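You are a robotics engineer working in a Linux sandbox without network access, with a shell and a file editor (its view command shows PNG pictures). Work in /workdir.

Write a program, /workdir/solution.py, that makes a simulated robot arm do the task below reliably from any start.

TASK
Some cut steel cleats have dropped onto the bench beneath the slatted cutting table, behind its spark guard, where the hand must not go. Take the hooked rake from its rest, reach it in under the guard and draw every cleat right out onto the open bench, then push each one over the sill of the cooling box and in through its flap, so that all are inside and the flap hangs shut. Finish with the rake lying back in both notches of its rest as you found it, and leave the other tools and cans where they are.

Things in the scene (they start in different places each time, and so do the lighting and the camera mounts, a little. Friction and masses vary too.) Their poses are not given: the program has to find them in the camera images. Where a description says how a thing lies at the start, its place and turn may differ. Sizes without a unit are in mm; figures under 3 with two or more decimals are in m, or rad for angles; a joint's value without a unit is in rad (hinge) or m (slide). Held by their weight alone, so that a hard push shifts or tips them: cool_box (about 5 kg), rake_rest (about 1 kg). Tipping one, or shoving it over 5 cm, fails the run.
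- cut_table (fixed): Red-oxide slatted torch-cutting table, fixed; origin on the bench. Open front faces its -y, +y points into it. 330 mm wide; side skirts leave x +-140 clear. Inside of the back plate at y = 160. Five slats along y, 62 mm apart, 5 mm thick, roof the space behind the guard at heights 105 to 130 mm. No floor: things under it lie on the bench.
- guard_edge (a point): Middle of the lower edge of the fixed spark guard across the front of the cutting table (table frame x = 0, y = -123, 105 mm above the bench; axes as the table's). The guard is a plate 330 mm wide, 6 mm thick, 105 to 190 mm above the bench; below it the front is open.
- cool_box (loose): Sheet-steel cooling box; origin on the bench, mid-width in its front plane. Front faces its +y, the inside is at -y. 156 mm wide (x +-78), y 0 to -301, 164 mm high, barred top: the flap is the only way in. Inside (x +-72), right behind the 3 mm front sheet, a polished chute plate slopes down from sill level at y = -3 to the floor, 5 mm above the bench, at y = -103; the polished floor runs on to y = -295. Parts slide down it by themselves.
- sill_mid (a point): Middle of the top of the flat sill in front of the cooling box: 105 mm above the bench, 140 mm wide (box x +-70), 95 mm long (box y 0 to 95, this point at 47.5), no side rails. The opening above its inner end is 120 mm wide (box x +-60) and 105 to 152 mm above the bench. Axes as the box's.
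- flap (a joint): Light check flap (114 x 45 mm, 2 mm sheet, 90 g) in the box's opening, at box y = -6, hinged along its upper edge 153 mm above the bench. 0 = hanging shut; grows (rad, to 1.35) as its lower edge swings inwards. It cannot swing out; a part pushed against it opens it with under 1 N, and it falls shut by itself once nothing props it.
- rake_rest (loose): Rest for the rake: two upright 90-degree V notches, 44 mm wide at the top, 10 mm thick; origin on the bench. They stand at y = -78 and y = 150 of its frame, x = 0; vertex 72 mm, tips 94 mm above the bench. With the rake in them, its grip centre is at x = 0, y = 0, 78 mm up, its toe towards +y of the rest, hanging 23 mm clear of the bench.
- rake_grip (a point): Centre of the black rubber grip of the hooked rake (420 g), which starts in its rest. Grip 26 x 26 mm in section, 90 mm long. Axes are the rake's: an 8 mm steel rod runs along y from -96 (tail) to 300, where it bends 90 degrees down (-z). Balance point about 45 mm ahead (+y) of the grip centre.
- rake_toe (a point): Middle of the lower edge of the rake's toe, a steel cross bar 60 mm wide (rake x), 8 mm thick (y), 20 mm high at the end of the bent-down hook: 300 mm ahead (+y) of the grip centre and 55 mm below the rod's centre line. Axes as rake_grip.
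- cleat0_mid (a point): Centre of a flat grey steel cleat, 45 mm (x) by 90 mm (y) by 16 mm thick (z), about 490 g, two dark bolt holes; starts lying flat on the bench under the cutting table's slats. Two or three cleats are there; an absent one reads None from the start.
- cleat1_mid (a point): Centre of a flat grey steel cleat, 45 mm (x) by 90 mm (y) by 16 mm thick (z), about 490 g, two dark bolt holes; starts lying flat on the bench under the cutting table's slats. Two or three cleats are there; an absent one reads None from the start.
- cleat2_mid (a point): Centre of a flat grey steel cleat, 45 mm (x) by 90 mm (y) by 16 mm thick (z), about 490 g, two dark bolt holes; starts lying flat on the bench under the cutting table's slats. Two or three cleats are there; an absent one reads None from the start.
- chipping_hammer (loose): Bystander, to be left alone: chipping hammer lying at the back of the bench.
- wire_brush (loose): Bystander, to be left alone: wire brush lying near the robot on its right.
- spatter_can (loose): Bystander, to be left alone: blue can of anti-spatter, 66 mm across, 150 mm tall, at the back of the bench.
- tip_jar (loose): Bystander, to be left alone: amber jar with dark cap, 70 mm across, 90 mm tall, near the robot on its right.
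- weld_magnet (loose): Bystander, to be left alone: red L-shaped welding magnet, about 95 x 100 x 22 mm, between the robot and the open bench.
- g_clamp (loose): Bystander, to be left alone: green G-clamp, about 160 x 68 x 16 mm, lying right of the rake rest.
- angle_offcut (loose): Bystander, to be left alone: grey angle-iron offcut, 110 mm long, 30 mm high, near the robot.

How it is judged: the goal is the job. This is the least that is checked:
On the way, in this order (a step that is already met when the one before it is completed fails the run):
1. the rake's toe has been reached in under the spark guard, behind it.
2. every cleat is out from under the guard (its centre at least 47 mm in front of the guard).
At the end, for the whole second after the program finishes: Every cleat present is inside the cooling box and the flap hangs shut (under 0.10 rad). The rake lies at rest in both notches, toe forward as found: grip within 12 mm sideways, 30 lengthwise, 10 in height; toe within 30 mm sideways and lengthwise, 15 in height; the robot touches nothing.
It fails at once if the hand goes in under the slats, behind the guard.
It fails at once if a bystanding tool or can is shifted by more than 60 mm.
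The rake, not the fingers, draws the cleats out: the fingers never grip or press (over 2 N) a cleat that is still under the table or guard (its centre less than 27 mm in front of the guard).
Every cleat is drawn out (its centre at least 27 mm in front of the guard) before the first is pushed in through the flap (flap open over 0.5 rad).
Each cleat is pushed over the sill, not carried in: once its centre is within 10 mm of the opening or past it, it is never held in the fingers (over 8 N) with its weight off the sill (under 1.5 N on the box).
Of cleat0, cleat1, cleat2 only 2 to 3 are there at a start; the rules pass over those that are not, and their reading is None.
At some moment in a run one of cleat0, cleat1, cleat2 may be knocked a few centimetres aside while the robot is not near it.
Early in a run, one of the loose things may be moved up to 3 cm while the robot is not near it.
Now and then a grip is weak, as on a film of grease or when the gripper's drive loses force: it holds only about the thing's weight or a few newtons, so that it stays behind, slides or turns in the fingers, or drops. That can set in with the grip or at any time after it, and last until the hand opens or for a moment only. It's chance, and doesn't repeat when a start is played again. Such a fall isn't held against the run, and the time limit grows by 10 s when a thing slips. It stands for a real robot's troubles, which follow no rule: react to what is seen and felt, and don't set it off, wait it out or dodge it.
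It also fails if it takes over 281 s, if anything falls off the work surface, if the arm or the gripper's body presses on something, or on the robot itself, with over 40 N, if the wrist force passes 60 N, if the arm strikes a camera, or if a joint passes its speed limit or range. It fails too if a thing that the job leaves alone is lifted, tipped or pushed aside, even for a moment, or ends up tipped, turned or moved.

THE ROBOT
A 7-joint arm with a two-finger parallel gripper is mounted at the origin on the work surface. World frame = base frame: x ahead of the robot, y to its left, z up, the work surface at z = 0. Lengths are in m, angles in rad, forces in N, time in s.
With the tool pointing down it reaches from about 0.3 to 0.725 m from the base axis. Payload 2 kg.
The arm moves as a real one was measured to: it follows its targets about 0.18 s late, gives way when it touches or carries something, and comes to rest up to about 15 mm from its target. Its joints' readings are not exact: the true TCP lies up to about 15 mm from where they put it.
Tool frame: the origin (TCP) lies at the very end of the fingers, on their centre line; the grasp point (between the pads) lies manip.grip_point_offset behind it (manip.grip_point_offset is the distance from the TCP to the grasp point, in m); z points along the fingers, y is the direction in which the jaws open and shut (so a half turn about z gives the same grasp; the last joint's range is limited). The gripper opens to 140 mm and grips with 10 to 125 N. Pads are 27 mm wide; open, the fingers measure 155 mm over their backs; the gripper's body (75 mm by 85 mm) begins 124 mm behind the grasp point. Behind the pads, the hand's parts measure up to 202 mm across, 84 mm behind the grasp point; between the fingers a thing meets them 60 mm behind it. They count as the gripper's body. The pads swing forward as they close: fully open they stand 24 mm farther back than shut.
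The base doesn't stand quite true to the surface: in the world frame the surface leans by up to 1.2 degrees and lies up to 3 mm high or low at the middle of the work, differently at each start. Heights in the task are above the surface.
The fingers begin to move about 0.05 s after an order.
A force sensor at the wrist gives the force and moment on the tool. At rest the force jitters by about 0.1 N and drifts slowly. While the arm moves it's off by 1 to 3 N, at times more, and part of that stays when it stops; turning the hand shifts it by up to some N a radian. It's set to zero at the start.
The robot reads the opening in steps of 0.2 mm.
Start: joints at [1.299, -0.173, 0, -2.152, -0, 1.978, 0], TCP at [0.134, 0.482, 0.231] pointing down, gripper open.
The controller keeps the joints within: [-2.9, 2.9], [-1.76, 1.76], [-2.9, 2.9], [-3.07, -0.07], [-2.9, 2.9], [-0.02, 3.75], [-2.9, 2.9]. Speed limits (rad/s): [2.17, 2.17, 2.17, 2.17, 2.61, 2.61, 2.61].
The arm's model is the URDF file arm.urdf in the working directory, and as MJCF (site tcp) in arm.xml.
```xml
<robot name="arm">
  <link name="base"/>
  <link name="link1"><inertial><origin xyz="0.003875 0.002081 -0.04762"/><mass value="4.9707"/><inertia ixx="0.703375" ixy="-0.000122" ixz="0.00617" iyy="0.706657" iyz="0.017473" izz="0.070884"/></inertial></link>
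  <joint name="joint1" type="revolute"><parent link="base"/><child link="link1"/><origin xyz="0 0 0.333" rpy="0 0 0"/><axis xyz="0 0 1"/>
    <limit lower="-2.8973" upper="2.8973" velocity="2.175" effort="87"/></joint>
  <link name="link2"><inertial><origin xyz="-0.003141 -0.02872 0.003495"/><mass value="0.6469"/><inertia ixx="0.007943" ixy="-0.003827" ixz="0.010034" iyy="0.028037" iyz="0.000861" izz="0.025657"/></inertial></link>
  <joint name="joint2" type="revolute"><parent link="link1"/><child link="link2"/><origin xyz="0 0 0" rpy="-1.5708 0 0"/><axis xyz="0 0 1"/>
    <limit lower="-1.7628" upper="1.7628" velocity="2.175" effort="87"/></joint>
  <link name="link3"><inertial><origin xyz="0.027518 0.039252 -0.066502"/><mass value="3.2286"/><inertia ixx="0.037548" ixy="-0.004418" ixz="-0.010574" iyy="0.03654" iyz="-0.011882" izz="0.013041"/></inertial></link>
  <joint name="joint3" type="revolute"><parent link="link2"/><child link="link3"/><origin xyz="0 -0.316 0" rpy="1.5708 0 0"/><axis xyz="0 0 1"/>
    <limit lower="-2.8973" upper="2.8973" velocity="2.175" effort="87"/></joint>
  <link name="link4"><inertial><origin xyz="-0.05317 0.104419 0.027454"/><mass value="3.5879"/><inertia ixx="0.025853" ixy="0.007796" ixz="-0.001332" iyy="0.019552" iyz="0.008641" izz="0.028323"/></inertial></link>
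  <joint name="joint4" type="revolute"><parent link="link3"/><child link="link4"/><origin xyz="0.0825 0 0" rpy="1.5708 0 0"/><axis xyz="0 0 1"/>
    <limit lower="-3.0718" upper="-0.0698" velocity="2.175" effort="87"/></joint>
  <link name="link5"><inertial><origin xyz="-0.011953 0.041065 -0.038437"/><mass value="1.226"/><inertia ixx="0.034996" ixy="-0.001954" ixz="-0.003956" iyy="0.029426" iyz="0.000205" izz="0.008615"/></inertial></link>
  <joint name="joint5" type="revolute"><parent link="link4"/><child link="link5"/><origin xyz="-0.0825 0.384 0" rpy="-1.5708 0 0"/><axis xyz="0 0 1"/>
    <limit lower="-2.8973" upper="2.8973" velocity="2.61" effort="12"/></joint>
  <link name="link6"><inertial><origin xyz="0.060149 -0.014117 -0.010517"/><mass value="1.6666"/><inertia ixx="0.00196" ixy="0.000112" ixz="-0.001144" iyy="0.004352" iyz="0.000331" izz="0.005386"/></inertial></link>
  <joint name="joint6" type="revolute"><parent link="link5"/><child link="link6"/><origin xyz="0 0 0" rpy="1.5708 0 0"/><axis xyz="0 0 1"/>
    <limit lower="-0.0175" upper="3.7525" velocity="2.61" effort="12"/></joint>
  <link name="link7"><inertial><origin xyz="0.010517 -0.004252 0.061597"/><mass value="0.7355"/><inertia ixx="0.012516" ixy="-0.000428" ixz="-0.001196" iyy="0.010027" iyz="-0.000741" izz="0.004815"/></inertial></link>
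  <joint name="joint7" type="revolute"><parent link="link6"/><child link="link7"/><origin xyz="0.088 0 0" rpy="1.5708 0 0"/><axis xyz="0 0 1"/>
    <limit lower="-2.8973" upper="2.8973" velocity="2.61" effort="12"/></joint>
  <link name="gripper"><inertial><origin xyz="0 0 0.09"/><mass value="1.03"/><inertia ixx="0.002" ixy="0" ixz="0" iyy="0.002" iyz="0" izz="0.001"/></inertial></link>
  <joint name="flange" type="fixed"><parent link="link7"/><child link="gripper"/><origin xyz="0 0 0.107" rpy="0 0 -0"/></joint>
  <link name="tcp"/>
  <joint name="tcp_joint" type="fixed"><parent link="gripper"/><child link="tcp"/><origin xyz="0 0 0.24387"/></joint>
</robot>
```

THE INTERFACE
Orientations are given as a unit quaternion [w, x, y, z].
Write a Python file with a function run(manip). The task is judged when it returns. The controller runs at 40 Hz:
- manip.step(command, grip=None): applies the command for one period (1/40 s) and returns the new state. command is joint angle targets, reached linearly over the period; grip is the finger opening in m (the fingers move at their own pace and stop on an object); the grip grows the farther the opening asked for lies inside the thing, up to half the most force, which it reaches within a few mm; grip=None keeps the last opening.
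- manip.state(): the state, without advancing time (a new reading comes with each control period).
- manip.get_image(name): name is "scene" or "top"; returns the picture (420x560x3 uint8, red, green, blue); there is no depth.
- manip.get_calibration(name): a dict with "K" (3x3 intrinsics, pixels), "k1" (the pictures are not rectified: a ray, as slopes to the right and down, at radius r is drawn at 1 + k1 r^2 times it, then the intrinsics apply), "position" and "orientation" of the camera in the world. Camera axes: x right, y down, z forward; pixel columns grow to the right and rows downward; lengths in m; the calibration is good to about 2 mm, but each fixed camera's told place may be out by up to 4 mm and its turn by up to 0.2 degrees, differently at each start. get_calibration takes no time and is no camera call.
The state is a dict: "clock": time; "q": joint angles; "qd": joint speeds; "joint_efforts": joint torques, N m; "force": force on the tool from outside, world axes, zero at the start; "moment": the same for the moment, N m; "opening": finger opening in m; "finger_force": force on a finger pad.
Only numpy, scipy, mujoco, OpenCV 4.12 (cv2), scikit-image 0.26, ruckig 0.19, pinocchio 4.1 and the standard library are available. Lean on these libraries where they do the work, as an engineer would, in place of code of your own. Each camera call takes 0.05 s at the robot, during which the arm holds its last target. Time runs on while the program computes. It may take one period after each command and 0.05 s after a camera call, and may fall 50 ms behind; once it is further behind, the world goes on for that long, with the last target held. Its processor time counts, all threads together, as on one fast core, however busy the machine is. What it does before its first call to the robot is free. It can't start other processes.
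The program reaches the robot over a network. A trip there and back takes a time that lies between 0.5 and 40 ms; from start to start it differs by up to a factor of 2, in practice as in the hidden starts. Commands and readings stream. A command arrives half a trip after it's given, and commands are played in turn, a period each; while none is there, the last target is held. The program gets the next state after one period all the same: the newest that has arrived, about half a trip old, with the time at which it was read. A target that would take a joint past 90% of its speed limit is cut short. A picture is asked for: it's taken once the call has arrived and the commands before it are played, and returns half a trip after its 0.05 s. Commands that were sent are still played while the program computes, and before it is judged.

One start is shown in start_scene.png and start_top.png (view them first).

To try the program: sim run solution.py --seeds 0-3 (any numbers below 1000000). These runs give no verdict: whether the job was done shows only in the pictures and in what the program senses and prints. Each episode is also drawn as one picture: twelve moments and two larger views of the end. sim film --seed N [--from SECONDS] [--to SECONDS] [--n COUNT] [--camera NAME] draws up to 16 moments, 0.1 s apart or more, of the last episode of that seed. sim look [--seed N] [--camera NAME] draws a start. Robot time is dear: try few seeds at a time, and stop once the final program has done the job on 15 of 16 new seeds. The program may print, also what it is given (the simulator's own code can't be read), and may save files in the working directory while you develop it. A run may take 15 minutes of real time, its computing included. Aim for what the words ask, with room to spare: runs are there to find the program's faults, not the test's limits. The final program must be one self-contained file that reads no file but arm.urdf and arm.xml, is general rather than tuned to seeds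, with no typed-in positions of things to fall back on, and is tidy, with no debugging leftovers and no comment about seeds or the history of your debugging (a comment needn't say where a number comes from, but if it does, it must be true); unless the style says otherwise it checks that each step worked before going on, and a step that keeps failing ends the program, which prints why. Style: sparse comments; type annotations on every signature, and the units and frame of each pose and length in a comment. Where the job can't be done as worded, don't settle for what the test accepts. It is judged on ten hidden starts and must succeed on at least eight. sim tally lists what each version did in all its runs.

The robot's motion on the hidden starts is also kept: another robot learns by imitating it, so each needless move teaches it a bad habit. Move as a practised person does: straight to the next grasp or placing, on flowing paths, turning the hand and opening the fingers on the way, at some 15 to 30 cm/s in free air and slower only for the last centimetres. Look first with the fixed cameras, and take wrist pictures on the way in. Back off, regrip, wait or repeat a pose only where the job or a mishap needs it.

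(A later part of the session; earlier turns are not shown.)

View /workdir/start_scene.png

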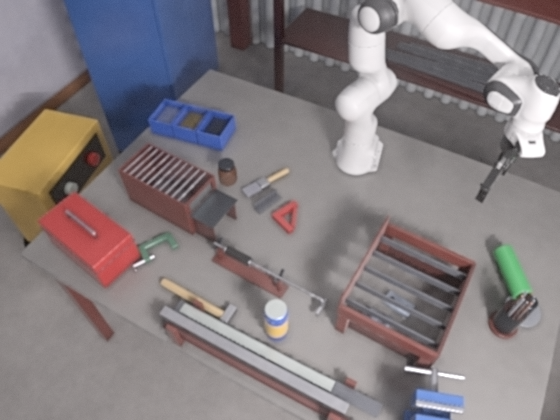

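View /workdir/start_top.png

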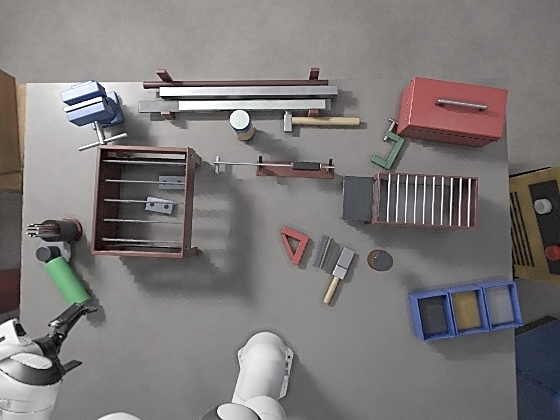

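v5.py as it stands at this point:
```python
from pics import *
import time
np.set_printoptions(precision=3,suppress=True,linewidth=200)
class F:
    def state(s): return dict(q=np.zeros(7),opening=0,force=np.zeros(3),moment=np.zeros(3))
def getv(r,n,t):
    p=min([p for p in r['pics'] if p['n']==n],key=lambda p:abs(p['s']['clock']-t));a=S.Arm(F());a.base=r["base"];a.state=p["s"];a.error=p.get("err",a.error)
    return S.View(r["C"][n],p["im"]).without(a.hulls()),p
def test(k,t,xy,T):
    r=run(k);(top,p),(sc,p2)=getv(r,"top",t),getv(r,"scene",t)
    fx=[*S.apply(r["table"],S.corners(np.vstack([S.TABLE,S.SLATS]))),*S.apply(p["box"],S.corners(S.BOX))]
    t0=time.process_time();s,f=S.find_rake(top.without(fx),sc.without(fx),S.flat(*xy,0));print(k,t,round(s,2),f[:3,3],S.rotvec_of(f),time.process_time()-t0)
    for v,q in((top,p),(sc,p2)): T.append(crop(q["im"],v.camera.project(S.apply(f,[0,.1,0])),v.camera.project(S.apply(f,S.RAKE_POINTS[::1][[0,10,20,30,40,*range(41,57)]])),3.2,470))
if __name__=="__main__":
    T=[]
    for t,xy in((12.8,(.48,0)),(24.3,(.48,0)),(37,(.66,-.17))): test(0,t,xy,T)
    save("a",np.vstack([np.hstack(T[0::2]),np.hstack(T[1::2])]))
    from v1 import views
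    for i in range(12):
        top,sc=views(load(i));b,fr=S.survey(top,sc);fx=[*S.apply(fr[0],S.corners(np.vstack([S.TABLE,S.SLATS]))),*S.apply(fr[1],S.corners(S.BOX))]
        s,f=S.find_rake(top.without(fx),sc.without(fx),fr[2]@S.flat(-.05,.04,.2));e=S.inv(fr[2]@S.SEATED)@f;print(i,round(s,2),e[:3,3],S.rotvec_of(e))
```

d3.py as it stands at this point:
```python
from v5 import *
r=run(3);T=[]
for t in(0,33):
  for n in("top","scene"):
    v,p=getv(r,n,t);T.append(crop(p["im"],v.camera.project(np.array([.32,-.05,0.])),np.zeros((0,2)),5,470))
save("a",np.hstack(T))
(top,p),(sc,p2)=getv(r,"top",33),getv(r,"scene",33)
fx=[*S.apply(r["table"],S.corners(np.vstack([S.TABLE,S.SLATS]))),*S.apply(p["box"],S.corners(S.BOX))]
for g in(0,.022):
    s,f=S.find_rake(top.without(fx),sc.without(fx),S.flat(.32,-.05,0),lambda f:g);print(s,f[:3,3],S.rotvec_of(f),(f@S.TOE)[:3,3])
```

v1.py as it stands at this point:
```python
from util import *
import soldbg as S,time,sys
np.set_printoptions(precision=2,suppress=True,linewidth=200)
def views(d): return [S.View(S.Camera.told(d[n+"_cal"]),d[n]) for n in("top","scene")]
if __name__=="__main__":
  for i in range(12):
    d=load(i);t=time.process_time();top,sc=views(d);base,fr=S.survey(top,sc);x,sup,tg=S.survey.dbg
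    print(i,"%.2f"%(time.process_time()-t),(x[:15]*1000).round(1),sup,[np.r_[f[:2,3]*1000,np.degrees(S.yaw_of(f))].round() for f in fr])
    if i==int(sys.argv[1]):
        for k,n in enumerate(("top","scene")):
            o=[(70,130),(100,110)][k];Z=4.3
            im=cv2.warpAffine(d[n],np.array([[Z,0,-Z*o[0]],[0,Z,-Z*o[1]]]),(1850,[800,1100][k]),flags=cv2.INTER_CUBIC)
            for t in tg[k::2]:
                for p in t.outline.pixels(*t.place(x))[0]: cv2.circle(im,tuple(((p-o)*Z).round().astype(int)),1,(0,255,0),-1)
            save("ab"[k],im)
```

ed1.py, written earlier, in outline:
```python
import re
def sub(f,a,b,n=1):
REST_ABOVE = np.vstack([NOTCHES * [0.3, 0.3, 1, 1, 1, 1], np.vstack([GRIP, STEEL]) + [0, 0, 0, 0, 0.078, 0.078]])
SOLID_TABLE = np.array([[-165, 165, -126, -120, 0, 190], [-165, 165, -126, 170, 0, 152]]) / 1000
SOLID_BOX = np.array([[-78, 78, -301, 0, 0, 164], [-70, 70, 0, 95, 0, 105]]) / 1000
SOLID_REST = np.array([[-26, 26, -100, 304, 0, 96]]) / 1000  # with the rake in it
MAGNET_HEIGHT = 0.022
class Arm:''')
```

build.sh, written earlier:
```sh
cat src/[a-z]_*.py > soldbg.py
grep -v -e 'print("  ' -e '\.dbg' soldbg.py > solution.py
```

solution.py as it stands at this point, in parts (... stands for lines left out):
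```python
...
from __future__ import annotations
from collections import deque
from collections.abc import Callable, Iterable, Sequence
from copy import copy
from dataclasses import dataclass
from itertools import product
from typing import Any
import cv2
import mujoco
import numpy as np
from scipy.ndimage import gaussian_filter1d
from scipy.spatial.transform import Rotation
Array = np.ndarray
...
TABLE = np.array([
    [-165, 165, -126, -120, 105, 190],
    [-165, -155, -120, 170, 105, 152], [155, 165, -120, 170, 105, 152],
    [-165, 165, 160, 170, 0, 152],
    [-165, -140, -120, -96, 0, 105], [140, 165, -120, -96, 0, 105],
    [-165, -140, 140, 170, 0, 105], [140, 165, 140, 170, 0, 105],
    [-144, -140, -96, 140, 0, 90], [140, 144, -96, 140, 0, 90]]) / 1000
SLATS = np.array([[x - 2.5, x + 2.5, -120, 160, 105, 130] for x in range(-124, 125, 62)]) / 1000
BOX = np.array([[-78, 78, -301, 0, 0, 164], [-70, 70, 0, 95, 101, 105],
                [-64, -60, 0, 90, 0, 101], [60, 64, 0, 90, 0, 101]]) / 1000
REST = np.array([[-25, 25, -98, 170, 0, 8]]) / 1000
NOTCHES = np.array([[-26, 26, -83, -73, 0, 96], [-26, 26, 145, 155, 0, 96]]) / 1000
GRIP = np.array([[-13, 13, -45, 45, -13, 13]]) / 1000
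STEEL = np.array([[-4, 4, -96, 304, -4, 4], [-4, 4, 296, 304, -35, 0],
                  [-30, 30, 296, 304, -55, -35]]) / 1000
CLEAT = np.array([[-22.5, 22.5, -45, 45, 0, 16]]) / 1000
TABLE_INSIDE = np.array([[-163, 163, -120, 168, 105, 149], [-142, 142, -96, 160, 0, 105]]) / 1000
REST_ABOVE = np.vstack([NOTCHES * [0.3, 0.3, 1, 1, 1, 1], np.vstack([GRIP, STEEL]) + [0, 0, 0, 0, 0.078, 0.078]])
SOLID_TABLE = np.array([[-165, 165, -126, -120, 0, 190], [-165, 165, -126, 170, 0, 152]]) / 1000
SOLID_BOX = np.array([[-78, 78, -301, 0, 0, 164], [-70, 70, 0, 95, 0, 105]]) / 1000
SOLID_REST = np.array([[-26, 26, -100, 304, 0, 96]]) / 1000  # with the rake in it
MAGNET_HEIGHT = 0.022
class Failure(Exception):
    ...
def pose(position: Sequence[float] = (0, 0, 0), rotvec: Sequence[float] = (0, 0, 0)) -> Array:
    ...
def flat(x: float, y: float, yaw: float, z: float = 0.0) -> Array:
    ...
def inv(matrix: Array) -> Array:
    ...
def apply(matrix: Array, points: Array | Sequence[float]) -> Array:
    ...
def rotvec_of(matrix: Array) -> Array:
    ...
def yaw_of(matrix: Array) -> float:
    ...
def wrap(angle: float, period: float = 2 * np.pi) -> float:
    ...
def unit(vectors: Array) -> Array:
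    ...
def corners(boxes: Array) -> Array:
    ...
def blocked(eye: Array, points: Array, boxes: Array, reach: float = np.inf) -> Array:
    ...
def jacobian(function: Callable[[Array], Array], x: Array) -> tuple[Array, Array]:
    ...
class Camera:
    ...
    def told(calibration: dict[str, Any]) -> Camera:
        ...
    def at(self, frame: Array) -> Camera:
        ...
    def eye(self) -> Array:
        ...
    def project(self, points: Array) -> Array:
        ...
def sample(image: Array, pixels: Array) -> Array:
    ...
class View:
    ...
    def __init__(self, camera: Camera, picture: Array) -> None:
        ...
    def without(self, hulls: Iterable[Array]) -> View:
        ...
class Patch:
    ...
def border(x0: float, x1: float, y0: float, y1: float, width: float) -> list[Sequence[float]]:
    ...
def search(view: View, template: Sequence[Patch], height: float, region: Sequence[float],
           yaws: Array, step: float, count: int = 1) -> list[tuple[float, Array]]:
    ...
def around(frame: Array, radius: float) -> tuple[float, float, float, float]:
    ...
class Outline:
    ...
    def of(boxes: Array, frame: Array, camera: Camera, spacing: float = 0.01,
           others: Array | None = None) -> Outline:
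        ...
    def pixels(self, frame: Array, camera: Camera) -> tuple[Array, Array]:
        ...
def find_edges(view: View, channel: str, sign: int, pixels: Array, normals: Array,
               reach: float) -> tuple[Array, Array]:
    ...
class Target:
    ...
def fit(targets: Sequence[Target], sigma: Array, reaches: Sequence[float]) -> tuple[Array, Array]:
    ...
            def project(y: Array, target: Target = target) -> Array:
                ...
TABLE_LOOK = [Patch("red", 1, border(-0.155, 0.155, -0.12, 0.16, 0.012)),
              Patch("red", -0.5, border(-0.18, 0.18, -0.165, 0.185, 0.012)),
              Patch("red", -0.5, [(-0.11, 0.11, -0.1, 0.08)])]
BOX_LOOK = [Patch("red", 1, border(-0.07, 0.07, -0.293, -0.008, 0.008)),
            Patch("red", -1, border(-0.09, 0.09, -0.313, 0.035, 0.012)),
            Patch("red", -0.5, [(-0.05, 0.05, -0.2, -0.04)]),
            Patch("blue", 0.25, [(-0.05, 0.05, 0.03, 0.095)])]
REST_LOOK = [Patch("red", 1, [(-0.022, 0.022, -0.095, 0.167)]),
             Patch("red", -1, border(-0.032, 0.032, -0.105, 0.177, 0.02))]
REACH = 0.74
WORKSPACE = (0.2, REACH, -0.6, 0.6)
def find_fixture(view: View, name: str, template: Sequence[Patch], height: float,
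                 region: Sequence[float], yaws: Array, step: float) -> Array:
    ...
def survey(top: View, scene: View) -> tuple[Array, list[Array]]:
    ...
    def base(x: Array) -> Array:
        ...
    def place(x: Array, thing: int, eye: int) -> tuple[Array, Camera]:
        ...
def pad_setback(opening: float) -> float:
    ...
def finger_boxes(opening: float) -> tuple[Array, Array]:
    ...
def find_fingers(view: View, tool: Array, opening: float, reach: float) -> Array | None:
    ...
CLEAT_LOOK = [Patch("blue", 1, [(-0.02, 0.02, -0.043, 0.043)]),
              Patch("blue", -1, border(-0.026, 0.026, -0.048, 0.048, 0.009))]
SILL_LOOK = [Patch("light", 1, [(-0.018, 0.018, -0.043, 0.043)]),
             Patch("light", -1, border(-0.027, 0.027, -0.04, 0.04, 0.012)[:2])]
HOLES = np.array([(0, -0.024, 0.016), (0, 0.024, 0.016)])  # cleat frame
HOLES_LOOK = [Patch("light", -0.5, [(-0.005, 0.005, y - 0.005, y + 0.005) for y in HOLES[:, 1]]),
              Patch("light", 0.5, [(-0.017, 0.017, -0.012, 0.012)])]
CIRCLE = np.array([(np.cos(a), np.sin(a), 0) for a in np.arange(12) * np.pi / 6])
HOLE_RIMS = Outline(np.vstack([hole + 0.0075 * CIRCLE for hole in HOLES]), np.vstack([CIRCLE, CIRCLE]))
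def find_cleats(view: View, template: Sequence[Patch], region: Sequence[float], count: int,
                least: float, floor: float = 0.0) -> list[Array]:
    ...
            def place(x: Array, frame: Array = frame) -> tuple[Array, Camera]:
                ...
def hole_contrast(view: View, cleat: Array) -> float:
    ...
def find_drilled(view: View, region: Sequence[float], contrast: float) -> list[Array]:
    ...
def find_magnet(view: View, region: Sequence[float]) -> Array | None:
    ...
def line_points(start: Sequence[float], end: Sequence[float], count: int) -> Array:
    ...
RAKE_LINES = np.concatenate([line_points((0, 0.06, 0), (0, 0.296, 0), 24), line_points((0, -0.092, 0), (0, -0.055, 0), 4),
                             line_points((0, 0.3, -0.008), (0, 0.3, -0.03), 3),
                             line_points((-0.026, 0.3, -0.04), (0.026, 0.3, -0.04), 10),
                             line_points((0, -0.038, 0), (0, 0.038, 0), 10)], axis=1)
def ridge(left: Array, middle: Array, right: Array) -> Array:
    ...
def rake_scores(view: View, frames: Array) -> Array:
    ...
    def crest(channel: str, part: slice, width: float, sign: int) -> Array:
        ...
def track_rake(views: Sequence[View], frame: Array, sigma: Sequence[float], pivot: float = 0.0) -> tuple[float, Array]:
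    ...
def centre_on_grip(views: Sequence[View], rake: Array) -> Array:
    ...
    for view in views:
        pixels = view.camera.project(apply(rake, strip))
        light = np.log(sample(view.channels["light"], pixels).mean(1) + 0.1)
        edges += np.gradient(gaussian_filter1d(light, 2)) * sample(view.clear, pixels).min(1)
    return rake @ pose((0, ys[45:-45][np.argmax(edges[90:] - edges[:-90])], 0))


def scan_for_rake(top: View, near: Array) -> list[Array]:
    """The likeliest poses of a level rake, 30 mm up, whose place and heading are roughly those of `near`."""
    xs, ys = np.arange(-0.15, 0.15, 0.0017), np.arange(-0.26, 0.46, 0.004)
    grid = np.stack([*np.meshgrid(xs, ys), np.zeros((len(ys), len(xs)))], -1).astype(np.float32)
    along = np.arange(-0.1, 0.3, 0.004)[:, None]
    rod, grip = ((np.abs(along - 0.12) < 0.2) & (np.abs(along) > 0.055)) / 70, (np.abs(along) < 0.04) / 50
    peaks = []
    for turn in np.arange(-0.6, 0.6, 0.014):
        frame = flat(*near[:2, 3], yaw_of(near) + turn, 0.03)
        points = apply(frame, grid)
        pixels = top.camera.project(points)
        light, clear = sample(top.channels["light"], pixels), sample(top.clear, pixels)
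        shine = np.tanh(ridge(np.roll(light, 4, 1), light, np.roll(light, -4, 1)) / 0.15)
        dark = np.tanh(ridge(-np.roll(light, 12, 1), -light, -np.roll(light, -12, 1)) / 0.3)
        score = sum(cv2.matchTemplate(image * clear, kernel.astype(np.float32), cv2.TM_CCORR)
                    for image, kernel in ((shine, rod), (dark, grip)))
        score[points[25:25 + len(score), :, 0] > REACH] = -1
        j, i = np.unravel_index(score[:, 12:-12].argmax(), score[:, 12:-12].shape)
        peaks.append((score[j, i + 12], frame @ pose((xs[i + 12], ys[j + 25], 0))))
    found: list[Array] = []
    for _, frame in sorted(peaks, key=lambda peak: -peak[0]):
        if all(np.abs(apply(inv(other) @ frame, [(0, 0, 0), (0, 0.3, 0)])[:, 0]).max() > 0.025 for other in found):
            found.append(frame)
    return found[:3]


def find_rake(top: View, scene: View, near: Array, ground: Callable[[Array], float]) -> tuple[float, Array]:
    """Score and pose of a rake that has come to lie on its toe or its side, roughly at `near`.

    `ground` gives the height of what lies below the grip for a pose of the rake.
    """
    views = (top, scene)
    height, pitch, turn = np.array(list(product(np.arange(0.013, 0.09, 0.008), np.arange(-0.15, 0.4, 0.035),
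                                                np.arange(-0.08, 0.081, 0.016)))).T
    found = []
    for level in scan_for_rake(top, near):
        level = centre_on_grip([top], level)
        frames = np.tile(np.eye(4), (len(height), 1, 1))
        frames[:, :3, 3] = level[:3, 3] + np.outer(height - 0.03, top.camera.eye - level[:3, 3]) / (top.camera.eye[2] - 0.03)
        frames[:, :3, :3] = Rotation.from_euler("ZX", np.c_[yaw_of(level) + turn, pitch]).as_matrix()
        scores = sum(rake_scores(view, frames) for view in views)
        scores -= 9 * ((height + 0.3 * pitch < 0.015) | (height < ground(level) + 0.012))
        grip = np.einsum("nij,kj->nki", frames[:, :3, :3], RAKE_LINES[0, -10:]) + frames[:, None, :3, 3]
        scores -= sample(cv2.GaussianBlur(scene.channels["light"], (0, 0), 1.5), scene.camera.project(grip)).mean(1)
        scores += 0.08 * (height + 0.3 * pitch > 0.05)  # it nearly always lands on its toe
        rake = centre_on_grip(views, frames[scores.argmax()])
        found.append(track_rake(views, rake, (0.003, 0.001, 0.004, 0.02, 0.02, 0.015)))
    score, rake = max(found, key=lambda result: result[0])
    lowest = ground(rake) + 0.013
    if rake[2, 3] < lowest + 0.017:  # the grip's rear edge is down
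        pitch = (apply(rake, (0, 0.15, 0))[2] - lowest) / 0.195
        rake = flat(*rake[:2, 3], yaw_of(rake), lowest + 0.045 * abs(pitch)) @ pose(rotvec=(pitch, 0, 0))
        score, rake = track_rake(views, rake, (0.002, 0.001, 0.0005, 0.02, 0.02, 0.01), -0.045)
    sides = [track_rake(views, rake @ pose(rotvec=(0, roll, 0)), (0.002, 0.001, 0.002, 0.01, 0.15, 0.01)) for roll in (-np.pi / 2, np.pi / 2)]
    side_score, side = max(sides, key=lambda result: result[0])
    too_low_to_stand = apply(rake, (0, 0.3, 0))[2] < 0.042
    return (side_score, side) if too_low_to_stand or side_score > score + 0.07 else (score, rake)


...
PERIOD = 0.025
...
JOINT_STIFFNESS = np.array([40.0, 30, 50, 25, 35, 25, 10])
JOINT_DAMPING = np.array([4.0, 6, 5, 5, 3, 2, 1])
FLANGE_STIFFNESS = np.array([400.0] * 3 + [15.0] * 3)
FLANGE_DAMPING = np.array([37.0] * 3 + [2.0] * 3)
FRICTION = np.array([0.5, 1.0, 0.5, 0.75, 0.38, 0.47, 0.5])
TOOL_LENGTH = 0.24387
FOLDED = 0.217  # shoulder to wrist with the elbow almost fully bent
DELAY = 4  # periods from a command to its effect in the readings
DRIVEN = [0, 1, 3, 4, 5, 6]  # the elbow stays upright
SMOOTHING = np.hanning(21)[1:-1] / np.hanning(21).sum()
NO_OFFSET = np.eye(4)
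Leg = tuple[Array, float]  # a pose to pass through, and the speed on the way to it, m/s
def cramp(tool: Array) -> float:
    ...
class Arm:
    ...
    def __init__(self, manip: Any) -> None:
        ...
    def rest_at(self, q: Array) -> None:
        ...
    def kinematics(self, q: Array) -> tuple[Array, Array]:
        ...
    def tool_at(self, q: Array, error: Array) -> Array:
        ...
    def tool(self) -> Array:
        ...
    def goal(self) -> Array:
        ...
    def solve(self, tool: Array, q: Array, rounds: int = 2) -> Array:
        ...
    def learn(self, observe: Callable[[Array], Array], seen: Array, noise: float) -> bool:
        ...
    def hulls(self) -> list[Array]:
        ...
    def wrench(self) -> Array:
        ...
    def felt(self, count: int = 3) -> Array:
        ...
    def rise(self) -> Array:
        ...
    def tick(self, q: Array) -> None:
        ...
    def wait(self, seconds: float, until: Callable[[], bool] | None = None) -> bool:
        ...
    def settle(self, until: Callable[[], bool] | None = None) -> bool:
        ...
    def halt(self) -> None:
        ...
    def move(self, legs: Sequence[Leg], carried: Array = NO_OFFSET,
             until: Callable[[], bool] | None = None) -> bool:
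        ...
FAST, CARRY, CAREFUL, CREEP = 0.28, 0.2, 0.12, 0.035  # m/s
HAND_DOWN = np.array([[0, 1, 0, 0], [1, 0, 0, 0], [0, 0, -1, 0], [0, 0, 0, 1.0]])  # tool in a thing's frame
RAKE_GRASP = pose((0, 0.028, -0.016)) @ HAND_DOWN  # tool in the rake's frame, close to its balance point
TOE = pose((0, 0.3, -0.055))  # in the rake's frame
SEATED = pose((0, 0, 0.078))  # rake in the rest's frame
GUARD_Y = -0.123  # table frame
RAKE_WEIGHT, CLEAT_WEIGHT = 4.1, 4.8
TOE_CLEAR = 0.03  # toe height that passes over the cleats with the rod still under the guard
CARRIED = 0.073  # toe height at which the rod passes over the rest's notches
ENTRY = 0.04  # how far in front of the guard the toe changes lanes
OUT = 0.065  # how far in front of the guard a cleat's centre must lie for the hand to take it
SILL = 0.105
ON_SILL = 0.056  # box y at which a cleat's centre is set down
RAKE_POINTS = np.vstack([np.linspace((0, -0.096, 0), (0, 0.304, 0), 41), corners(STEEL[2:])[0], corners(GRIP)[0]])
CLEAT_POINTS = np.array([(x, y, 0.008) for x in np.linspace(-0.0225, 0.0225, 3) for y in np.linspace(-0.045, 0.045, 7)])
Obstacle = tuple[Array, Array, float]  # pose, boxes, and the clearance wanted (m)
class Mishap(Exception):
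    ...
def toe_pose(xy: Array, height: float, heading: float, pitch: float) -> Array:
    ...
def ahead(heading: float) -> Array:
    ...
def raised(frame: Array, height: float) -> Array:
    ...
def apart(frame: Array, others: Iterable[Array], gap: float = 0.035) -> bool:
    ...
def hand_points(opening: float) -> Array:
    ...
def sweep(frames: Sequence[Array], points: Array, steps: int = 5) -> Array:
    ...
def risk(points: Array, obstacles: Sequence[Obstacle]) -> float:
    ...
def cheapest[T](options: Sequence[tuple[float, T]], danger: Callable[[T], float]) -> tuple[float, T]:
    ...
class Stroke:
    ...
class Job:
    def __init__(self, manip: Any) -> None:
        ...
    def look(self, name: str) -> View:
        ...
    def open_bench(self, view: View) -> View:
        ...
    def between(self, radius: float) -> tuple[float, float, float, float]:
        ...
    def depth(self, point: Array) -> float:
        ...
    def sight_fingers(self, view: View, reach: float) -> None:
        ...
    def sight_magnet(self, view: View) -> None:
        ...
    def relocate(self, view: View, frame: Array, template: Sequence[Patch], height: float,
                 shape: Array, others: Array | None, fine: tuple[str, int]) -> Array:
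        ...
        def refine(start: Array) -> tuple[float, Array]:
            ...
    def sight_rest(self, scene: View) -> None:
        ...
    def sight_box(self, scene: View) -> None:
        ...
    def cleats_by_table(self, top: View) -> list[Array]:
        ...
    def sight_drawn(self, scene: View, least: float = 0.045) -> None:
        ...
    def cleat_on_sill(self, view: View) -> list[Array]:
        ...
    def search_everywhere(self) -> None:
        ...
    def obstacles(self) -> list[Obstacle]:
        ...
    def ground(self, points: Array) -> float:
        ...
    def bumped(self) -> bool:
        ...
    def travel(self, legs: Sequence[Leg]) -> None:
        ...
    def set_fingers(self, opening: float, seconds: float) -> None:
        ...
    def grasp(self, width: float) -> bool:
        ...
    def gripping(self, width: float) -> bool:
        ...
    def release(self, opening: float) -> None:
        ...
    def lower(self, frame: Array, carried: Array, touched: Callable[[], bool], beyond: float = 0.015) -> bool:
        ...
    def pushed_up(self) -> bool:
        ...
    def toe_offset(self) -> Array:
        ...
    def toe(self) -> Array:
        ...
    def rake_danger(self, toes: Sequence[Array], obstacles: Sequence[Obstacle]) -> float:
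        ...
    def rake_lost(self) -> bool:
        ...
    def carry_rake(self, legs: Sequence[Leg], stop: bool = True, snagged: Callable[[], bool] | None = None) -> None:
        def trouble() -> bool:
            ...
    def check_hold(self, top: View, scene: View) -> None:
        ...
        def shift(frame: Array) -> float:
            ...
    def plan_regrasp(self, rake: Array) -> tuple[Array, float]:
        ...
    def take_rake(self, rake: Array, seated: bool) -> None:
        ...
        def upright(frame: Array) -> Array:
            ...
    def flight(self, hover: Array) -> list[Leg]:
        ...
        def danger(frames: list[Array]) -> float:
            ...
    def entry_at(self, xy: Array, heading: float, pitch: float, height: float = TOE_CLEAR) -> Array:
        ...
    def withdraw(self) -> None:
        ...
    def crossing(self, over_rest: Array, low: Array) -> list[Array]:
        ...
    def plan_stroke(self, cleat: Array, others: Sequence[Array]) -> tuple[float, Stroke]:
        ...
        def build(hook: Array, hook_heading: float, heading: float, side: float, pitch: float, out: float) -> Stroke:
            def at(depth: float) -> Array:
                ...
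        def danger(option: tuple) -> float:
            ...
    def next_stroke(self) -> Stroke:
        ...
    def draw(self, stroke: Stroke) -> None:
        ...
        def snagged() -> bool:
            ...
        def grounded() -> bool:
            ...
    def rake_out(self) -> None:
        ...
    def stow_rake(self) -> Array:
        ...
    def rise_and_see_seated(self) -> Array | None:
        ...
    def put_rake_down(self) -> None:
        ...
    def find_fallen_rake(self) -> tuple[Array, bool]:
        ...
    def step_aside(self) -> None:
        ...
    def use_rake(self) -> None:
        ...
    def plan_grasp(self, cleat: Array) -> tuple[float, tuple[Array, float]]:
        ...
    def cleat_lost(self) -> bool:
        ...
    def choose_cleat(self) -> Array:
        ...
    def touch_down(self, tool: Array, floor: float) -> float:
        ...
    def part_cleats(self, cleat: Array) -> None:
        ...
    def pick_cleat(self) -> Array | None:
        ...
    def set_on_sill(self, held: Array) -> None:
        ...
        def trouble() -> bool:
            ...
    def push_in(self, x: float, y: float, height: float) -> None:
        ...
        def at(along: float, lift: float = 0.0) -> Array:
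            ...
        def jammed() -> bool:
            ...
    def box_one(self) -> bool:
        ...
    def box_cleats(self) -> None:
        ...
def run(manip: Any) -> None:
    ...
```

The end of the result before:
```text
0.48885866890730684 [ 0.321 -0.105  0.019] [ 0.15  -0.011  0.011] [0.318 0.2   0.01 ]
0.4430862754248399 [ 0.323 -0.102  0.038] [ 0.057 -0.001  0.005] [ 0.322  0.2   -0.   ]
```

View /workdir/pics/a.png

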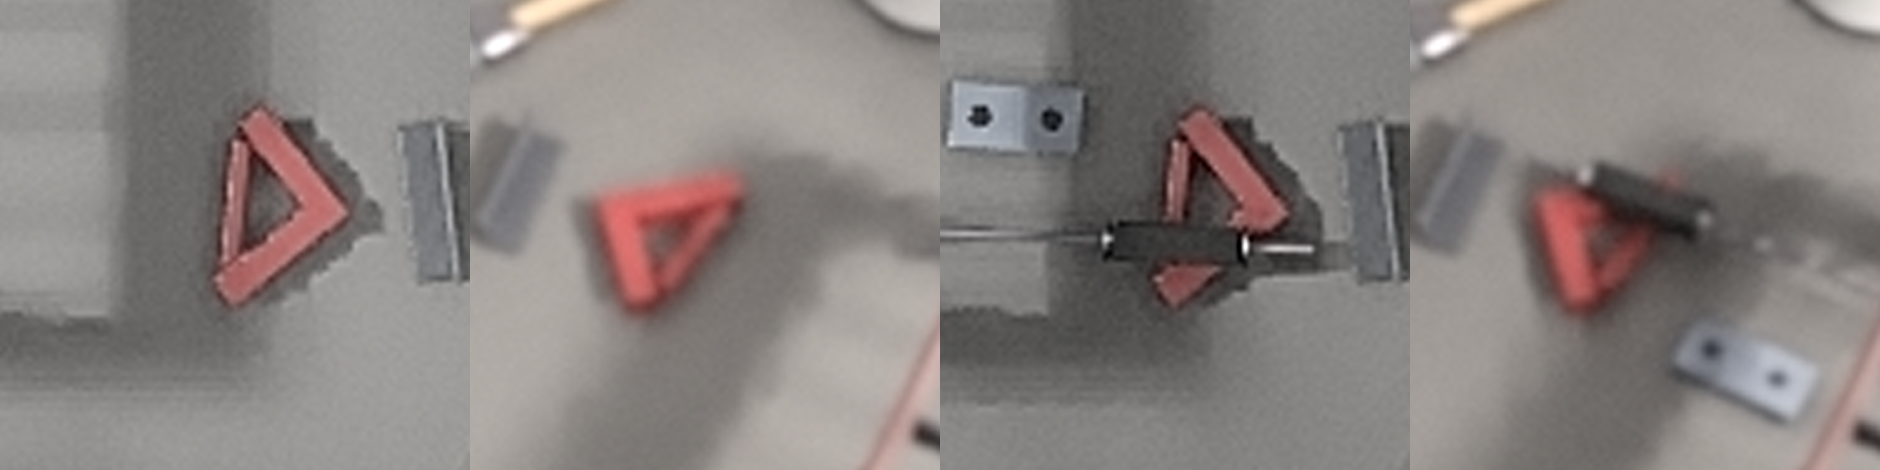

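```bash
cd /workdir && ls data; cat > d3.py <<'E'
from v5 import *
r=run(3);T=[]
(top,p),(sc,p2)=getv(r,"top",33),getv(r,"scene",33)
fx=[*S.apply(r["table"],S.corners(np.vstack([S.TABLE,S.SLATS]))),*S.apply(p["box"],S.corners(S.BOX))]
top,sc=top.without(fx),sc.without(fx)
for near in(S.flat(.32,-.05,0),S.flat(.33,-.02,-.1),S.flat(.3,-.08,.1)):
  for l in S.scan_for_rake(top,near): print(l[:3,3],S.yaw_of(l),S.centre_on_grip([top],l)[:3,3])
rake=S.flat(.321,-.051,0.005,.038)
ys=np.arange(-.12,.12,.004)
for v in(top,sc): print(S.sample(v.channels["light"],v.camera.project(S.apply(rake,np.array([[(x,y,.008) for x in(-.006,0,.006)] for y in ys])))).mean(1).round(2))
E
python d3.py
```

```text
e0.pkl
e1.pkl
run0.pkl
run1.pkl
run2.pkl
run3.pkl
run9.pkl
s0.pkl
s1.pkl
s10.pkl
s11.pkl
s2.pkl
s3.pkl
s4.pkl
s5.pkl
s6.pkl
s7.pkl
s8.pkl
s9.pkl
[ 0.311 -0.142  0.03 ] -0.039999999999999473 [ 0.311 -0.136  0.03 ]
[ 0.329 -0.109  0.03 ] 0.10000000000000064 [ 0.329 -0.105  0.03 ]
[0.267 0.108 0.03 ] 0.044000000000000594 [0.267 0.109 0.03 ]
[0.316 0.084 0.03 ] 0.028000000000000674 [0.316 0.107 0.03 ]
[0.266 0.116 0.03 ] 0.0700000000000007 [0.266 0.11  0.03 ]
[ 0.321 -0.043  0.03 ] -0.08399999999999942 [ 0.32  -0.051  0.03 ]
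[ 0.317 -0.052  0.03 ] -0.02399999999999956 [ 0.317 -0.05   0.03 ]
[ 0.324 -0.082  0.03 ] 0.08800000000000052 [ 0.321 -0.05   0.03 ]
[ 0.312 -0.158  0.03 ] -0.3879999999999999 [ 0.312 -0.156  0.03 ]
[0.89 0.92 0.96 0.93 0.92 0.81 0.6  0.71 0.79 0.77 0.72 0.77 0.74 0.73 0.69 0.61 0.54 0.45 1.   0.37 0.4  0.44 0.46 0.46 0.46 0.48 0.47 0.46 0.47 0.47 0.47 0.47 0.47 0.48 0.45 0.46 0.45 0.41 0.41
 0.38 0.37 0.55 0.99 0.51 0.59 0.62 0.64 0.66 0.69 0.68 0.74 0.78 0.89 0.94 0.97 0.99 1.   1.05 1.05 1.05]
[1.14 1.15 1.18 1.24 1.26 1.27 1.27 1.24 1.23 1.23 1.22 1.21 1.19 1.18 1.15 1.12 1.09 1.19 1.29 1.12 0.73 0.54 0.54 0.55 0.57 0.58 0.59 0.58 0.57 0.58 0.57 0.56 0.57 0.57 0.58 0.55 0.55 0.53 0.52
 0.54 0.68 0.86 0.88 0.77 0.74 0.76 0.8  0.81 0.8  0.78 0.78 0.84 0.96 1.01 0.98 0.94 0.93 0.95 0.97 1.01]
```

```bash
cd /workdir && cat > d4.py <<'E'
from v5 import *
from v1 import views,load
LOOK=[S.Patch("dark",1,[(-.011,.011,-.043,.043)]),S.Patch("dark",-.6,S.border(-.015,.015,-.043,.043,.008)[:2]),S.Patch("dark",-.4,[(-.004,.004,s*.048-.003,s*.048+.003) for s in(-1,1)])]
def go(top,xy,name,truth=None):
    top.channels["dark"]=-np.log(top.channels["light"]+.1)
    t=time.process_time();res=S.search(top,LOOK,.04,S.around(S.flat(*xy,0),.2),np.arange(-1.2,1.21,.06),.003,3)
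    print(name,"%.2fs"%(time.process_time()-t),[(round(s,2),f[:2,3],round(S.yaw_of(f),2)) for s,f in res],truth)
np.set_printoptions(legacy="1.25")
r=run(3)
for p in r["pics"]:
  if p["n"]=="top" and p["s"]["clock"]>1:
    top,p=getv(r,"top",p["s"]["clock"]);fx=[*S.apply(r["table"],S.corners(np.vstack([S.TABLE,S.SLATS]))),*S.apply(p["box"],S.corners(S.BOX))]
    go(top.without(fx),(.42,-.05),"%.1f"%p["s"]["clock"])
for i in range(12):
    top,sc=views(load(i));b,fr=S.survey(top,sc);fx=[*S.apply(fr[0],S.corners(np.vstack([S.TABLE,S.SLATS]))),*S.apply(fr[1],S.corners(S.BOX))]
    go(top.without(fx),(.55,-.1),i,(fr[2][:2,3],round(S.yaw_of(fr[2]),2)))
E
python d4.py
```

```text
7.9 0.07s [(0.54, array([0.27, 0.13]), -0.24), (0.5, array([0.34, 0.04]), 0.48), (0.43, array([0.26, 0.07]), 1.2)] None
12.5 0.06s [(0.54, array([ 0.49, -0.12]), 0.3), (0.38, array([ 0.36, -0.11]), -1.08), (0.31, array([ 0.34, -0.06]), 1.2)] None
19.3 0.07s [(0.57, array([0.27, 0.14]), -0.12), (0.49, array([0.34, 0.04]), 0.42), (0.41, array([0.25, 0.08]), 1.2)] None
25.5 0.07s [(0.55, array([0.27, 0.14]), -0.24), (0.47, array([0.34, 0.04]), 0.42), (0.41, array([0.25, 0.08]), 1.2)] None
32.9 0.07s [(0.35, array([ 0.33, -0.08]), -0.96), (0.35, array([ 0.37, -0.11]), -0.96), (0.28, array([0.26, 0.15]), 0.3)] None
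40.3 0.06s [(0.56, array([ 0.35, -0.06]), 0.96), (0.52, array([ 0.26, -0.02]), 0.0), (0.35, array([ 0.42, -0.1 ]), -1.08)] None
51.6 0.07s [(0.64, array([0.25, 0.13]), -1.02), (0.41, array([ 0.38, -0.12]), -1.08), (0.36, array([ 0.36, -0.07]), 1.2)] None
52.7 0.07s [(0.65, array([0.25, 0.13]), -1.02), (0.43, array([ 0.38, -0.12]), -1.08), (0.35, array([ 0.36, -0.07]), 1.2)] None
0 0.06s [(0.5, array([ 0.68, -0.2 ]), -0.06), (0.31, array([ 0.75, -0.09]), 0.72), (0.3, array([ 0.67, -0.06]), 0.18)] (array([ 0.67, -0.19]), -0.06)
1 0.06s [(0.55, array([ 0.66, -0.18]), 0.0), (0.44, array([ 0.62, -0.26]), -1.2), (0.38, array([ 0.75, -0.1 ]), 0.84)] (array([ 0.65, -0.17]), 0.01)
2 0.07s [(0.53, array([ 0.65, -0.21]), -0.06), (0.41, array([ 0.64, -0.27]), -0.66), (0.36, array([ 0.65, -0.06]), -1.2)] (array([ 0.64, -0.2 ]), -0.05)
3 0.07s [(0.47, array([ 0.66, -0.14]), 0.0), (0.4, array([ 0.65, -0.2 ]), -0.6), (0.39, array([0.65, 0.02]), -1.2)] (array([ 0.65, -0.13]), -0.0)
4 0.07s [(0.46, array([ 0.68, -0.11]), 0.0), (0.38, array([0.67, 0.03]), -1.08), (0.35, array([ 0.67, -0.18]), -0.6)] (array([ 0.67, -0.11]), -0.01)
5 0.07s [(0.49, array([ 0.67, -0.1 ]), -0.06), (0.41, array([0.66, 0.02]), -0.06), (0.36, array([ 0.66, -0.19]), -1.2)] (array([ 0.67, -0.1 ]), -0.03)
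6 0.07s [(0.36, array([ 0.67, -0.15]), 0.06), (0.28, array([0.65, 0.  ]), -1.2), (0.25, array([ 0.75, -0.09]), 0.84)] (array([ 0.66, -0.14]), 0.04)
7 0.07s [(0.51, array([ 0.68, -0.22]), -0.06), (0.34, array([ 0.75, -0.09]), 0.72), (0.33, array([ 0.67, -0.07]), -1.2)] (array([ 0.67, -0.21]), -0.04)
8 0.06s [(0.54, array([ 0.7, -0.2]), 0.0), (0.35, array([0.72, 0.06]), 0.0), (0.35, array([ 0.35, -0.03]), -1.2)] (array([ 0.69, -0.19]), -0.01)
9 0.07s [(0.49, array([ 0.66, -0.14]), -0.06), (0.4, array([ 0.64, -0.22]), 1.2), (0.38, array([ 0.64, -0.02]), -0.36)] (array([ 0.65, -0.14]), -0.05)
10 0.06s [(0.47, array([ 0.67, -0.1 ]), -0.06), (0.28, array([ 0.65, -0.19]), -1.2), (0.27, array([ 0.36, -0.06]), -0.96)] (array([ 0.66, -0.1 ]), -0.02)
11 0.07s [(0.45, array([ 0.65, -0.21]), -0.06), (0.38, array([ 0.63, -0.08]), -0.06), (0.35, array([ 0.64, -0.28]), 0.96)] (array([ 0.64, -0.2 ]), 0.0)
```

```bash
cd /workdir && cat > ed3.py <<'E'
from ed1 import *
s=open(B).read();i=s.index("def scan_for_rake");j=s.index("def find_rake")
s=s[:i]+'''def scan_for_rake(top: View, near: Array) -> list[Array]:
    """The likeliest poses of a level rake, 30 mm up, whose place and heading are roughly those of `near`."""
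    xs, ys = np.arange(-0.17, 0.17, 0.002), np.arange(-0.22, 0.46, 0.002)
    grid = np.stack([*np.meshgrid(xs, ys), np.zeros((len(ys), len(xs)))], -1).astype(np.float32)
    peaks = []
    for turn in np.arange(-0.9, 0.9, 0.02):
        frame = flat(*near[:2, 3], yaw_of(near) + turn, 0.03)
        points = apply(frame, grid)
        pixels = top.camera.project(points)
        light, clear = np.log(sample(top.channels["light"], pixels) + 0.1), sample(top.clear, pixels)
        crest = ridge(np.roll(light, 3, 1), light, np.roll(light, -3, 1))
        furrow = ridge(-np.roll(light, 3, 1), -light, -np.roll(light, -3, 1))
        rod = np.roll(cv2.blur(np.tanh(np.maximum(crest, furrow) / 0.1) * clear, (1, 120)), -88, 0)
        sides = [cv2.blur(np.tanh((np.roll(light, 9 * s, 1) - np.roll(light, 4 * s, 1)) / 0.25) * clear, (1, 41))
                 for s in (-1, 1)]
        collar = cv2.dilate(light, np.ones((3, 3)))  # bright steel at both ends of the grip
        ends = [np.tanh(np.roll(collar, 24 * s, 0) - np.roll(collar, 19 * s, 0)) * np.roll(clear, 24 * s, 0)
                for s in (-1, 1)]
        score = rod + np.minimum(*sides) + np.minimum(*ends) + 0.25 * sum(sides + ends) - 9 * (points[..., 0] > REACH)
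        score = score[25:-150, 10:-10]
        j, i = np.unravel_index(score.argmax(), score.shape)
        peaks.append((score[j, i], frame @ pose((xs[i + 10], ys[j + 25], 0))))
    found: list[Array] = []
    scan_for_rake.dbg = []
    for _, frame in sorted(peaks, key=lambda peak: -peak[0]):
        if all(np.abs(apply(frame - other, [(0, 0, 0), (0, 0.3, 0)])).max() > 0.025 for other in found):
            found.append(frame)
            scan_for_rake.dbg.append(_)
    return found[:3]


'''+s[j:];open(B,"w").write(s)
E
python ed3.py; sh build.sh; cat > d4.py <<'E'
from v5 import *
from v1 import views,load
def go(top,sc,near,name,g=0,truth=None):
    t=time.process_time();res=S.scan_for_rake(top,near)
    print(name,"%.2fs"%(time.process_time()-t),[(round(s,2),f[:2,3],round(S.yaw_of(f),2)) for s,f in zip(S.scan_for_rake.dbg,res)],truth)
    s,f=S.find_rake(top,sc,near,lambda f:g);print("      ",round(s,2),f[:3,3],S.rotvec_of(f))
np.set_printoptions(legacy="1.25")
r=run(3)
for t,nears,g in((33,[(.32,-.05,0),(.33,-.02,-.1),(.3,-.08,.1)],.022),(52,[(.35,-.08,-.5),(.4,-.1,-1.2)],0)):
    top,p=getv(r,"top",t);sc,_=getv(r,"scene",t);fx=[*S.apply(r["table"],S.corners(np.vstack([S.TABLE,S.SLATS]))),*S.apply(p["box"],S.corners(S.BOX))]
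    for n in nears: go(top.without(fx),sc.without(fx),S.flat(*n),t,g)
for i in range(12):
    top,sc=views(load(i));b,fr=S.survey(top,sc);fx=[*S.apply(fr[0],S.corners(np.vstack([S.TABLE,S.SLATS]))),*S.apply(fr[1],S.corners(S.BOX))]
    go(top.without(fx),sc.without(fx),fr[2]@S.flat(-.07,.04,.2),i,0,(fr[2][:2,3],round(S.yaw_of(fr[2]),2)))
E
python d4.py
```

```text
33 0.44s [(2.78, array([ 0.32, -0.05]), -0.02), (2.11, array([ 0.32, -0.05]), 0.08), (1.94, array([ 0.32, -0.05]), -0.12)] None
       0.56 [ 0.32 -0.05  0.04] [ 0.05 -0.   -0.01]
33 0.37s [(2.76, array([ 0.32, -0.05]), 0.02), (2.33, array([ 0.32, -0.05]), -0.08), (1.63, array([ 0.37, -0.12]), -0.8)] None
       0.55 [ 0.32 -0.05  0.04] [ 0.05 -0.01 -0.01]
33 0.40s [(2.76, array([ 0.32, -0.05]), -0.02), (2.17, array([ 0.32, -0.05]), 0.08), (1.95, array([ 0.32, -0.05]), -0.12)] None
       0.56 [ 0.32 -0.05  0.04] [ 0.05 -0.   -0.01]
52 0.36s [(2.0, array([ 0.38, -0.12]), -1.1), (1.75, array([ 0.37, -0.13]), -1.2), (1.64, array([ 0.38, -0.12]), -1.0)] None
       0.38 [ 0.38 -0.13  0.02] [ 0.15 -0.1  -1.09]
52 0.36s [(1.97, array([ 0.38, -0.12]), -1.1), (1.67, array([ 0.38, -0.12]), -1.0), (1.67, array([ 0.37, -0.12]), -1.2)] None
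       0.38 [ 0.38 -0.13  0.02] [ 0.15 -0.1  -1.09]
0 0.37s [(3.47, array([ 0.68, -0.2 ]), -0.06), (2.64, array([ 0.68, -0.2 ]), -0.14), (2.56, array([ 0.68, -0.2 ]), 0.04)] (array([ 0.67, -0.19]), -0.06)
       0.84 [ 0.67 -0.19  0.08] [-0.01 -0.01 -0.06]
1 0.35s [(3.4, array([ 0.66, -0.17]), 0.01), (2.39, array([ 0.66, -0.17]), 0.09), (1.91, array([ 0.66, -0.17]), -0.09)] (array([ 0.65, -0.17]), 0.01)
       0.9 [ 0.65 -0.17  0.08] [-0.01 -0.    0.01]
2 0.40s [(3.45, array([ 0.65, -0.21]), -0.03), (2.82, array([ 0.65, -0.21]), -0.13), (2.43, array([ 0.65, -0.21]), 0.05)] (array([ 0.64, -0.2 ]), -0.05)
       0.84 [ 0.64 -0.2   0.08] [ 0.01 -0.01 -0.05]
3 0.41s [(3.33, array([ 0.66, -0.14]), -0.0), (2.37, array([ 0.66, -0.13]), 0.1), (2.08, array([ 0.66, -0.13]), -0.1)] (array([ 0.65, -0.13]), -0.0)
       0.76 [ 0.65 -0.13  0.06] [ 0.07 -0.    0.01]
4 0.40s [(3.32, array([ 0.68, -0.11]), -0.01), (2.3, array([ 0.68, -0.11]), -0.11), (2.2, array([ 0.68, -0.11]), 0.09)] (array([ 0.67, -0.11]), -0.01)
       0.83 [ 0.67 -0.11  0.08] [ 0.01  0.01 -0.01]
5 0.38s [(3.34, array([ 0.68, -0.1 ]), -0.03), (2.27, array([ 0.68, -0.11]), 0.07), (2.04, array([ 0.68, -0.1 ]), -0.13)] (array([ 0.67, -0.1 ]), -0.03)
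       0.86 [ 0.67 -0.1   0.08] [ 0.02 -0.01 -0.03]
6 0.40s [(3.25, array([ 0.67, -0.15]), 0.04), (2.28, array([ 0.67, -0.15]), 0.14), (1.94, array([ 0.67, -0.15]), -0.06)] (array([ 0.66, -0.14]), 0.04)
       0.83 [ 0.66 -0.14  0.08] [0.01 0.01 0.05]
7 0.40s [(3.51, array([ 0.68, -0.22]), -0.02), (2.82, array([ 0.68, -0.22]), 0.06), (2.79, array([ 0.68, -0.22]), -0.12)] (array([ 0.67, -0.21]), -0.04)
       0.74 [ 0.67 -0.22  0.06] [ 0.06  0.   -0.02]
8 0.40s [(3.6, array([ 0.7, -0.2]), -0.01), (2.8, array([ 0.7, -0.2]), 0.09), (2.78, array([ 0.7, -0.2]), -0.11)] (array([ 0.69, -0.19]), -0.01)
       0.88 [ 0.69 -0.19  0.08] [-0.  0. -0.]
9 0.39s [(3.38, array([ 0.66, -0.15]), -0.05), (2.15, array([ 0.66, -0.15]), -0.15), (2.01, array([ 0.66, -0.15]), 0.05)] (array([ 0.65, -0.14]), -0.05)
       0.81 [ 0.65 -0.14  0.08] [ 0.01 -0.   -0.05]
10 0.39s [(3.41, array([ 0.67, -0.11]), -0.02), (2.43, array([ 0.67, -0.11]), 0.08), (2.39, array([ 0.67, -0.1 ]), -0.12)] (array([ 0.66, -0.1 ]), -0.02)
       0.85 [ 0.66 -0.1   0.08] [-0.    0.01 -0.02]
11 0.38s [(3.57, array([ 0.65, -0.21]), -0.02), (2.63, array([ 0.65, -0.21]), -0.1), (2.48, array([ 0.65, -0.21]), 0.08)] (array([ 0.64, -0.2 ]), 0.0)
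       0.86 [ 0.64 -0.21  0.08] [-0.   -0.01 -0.  ]
```

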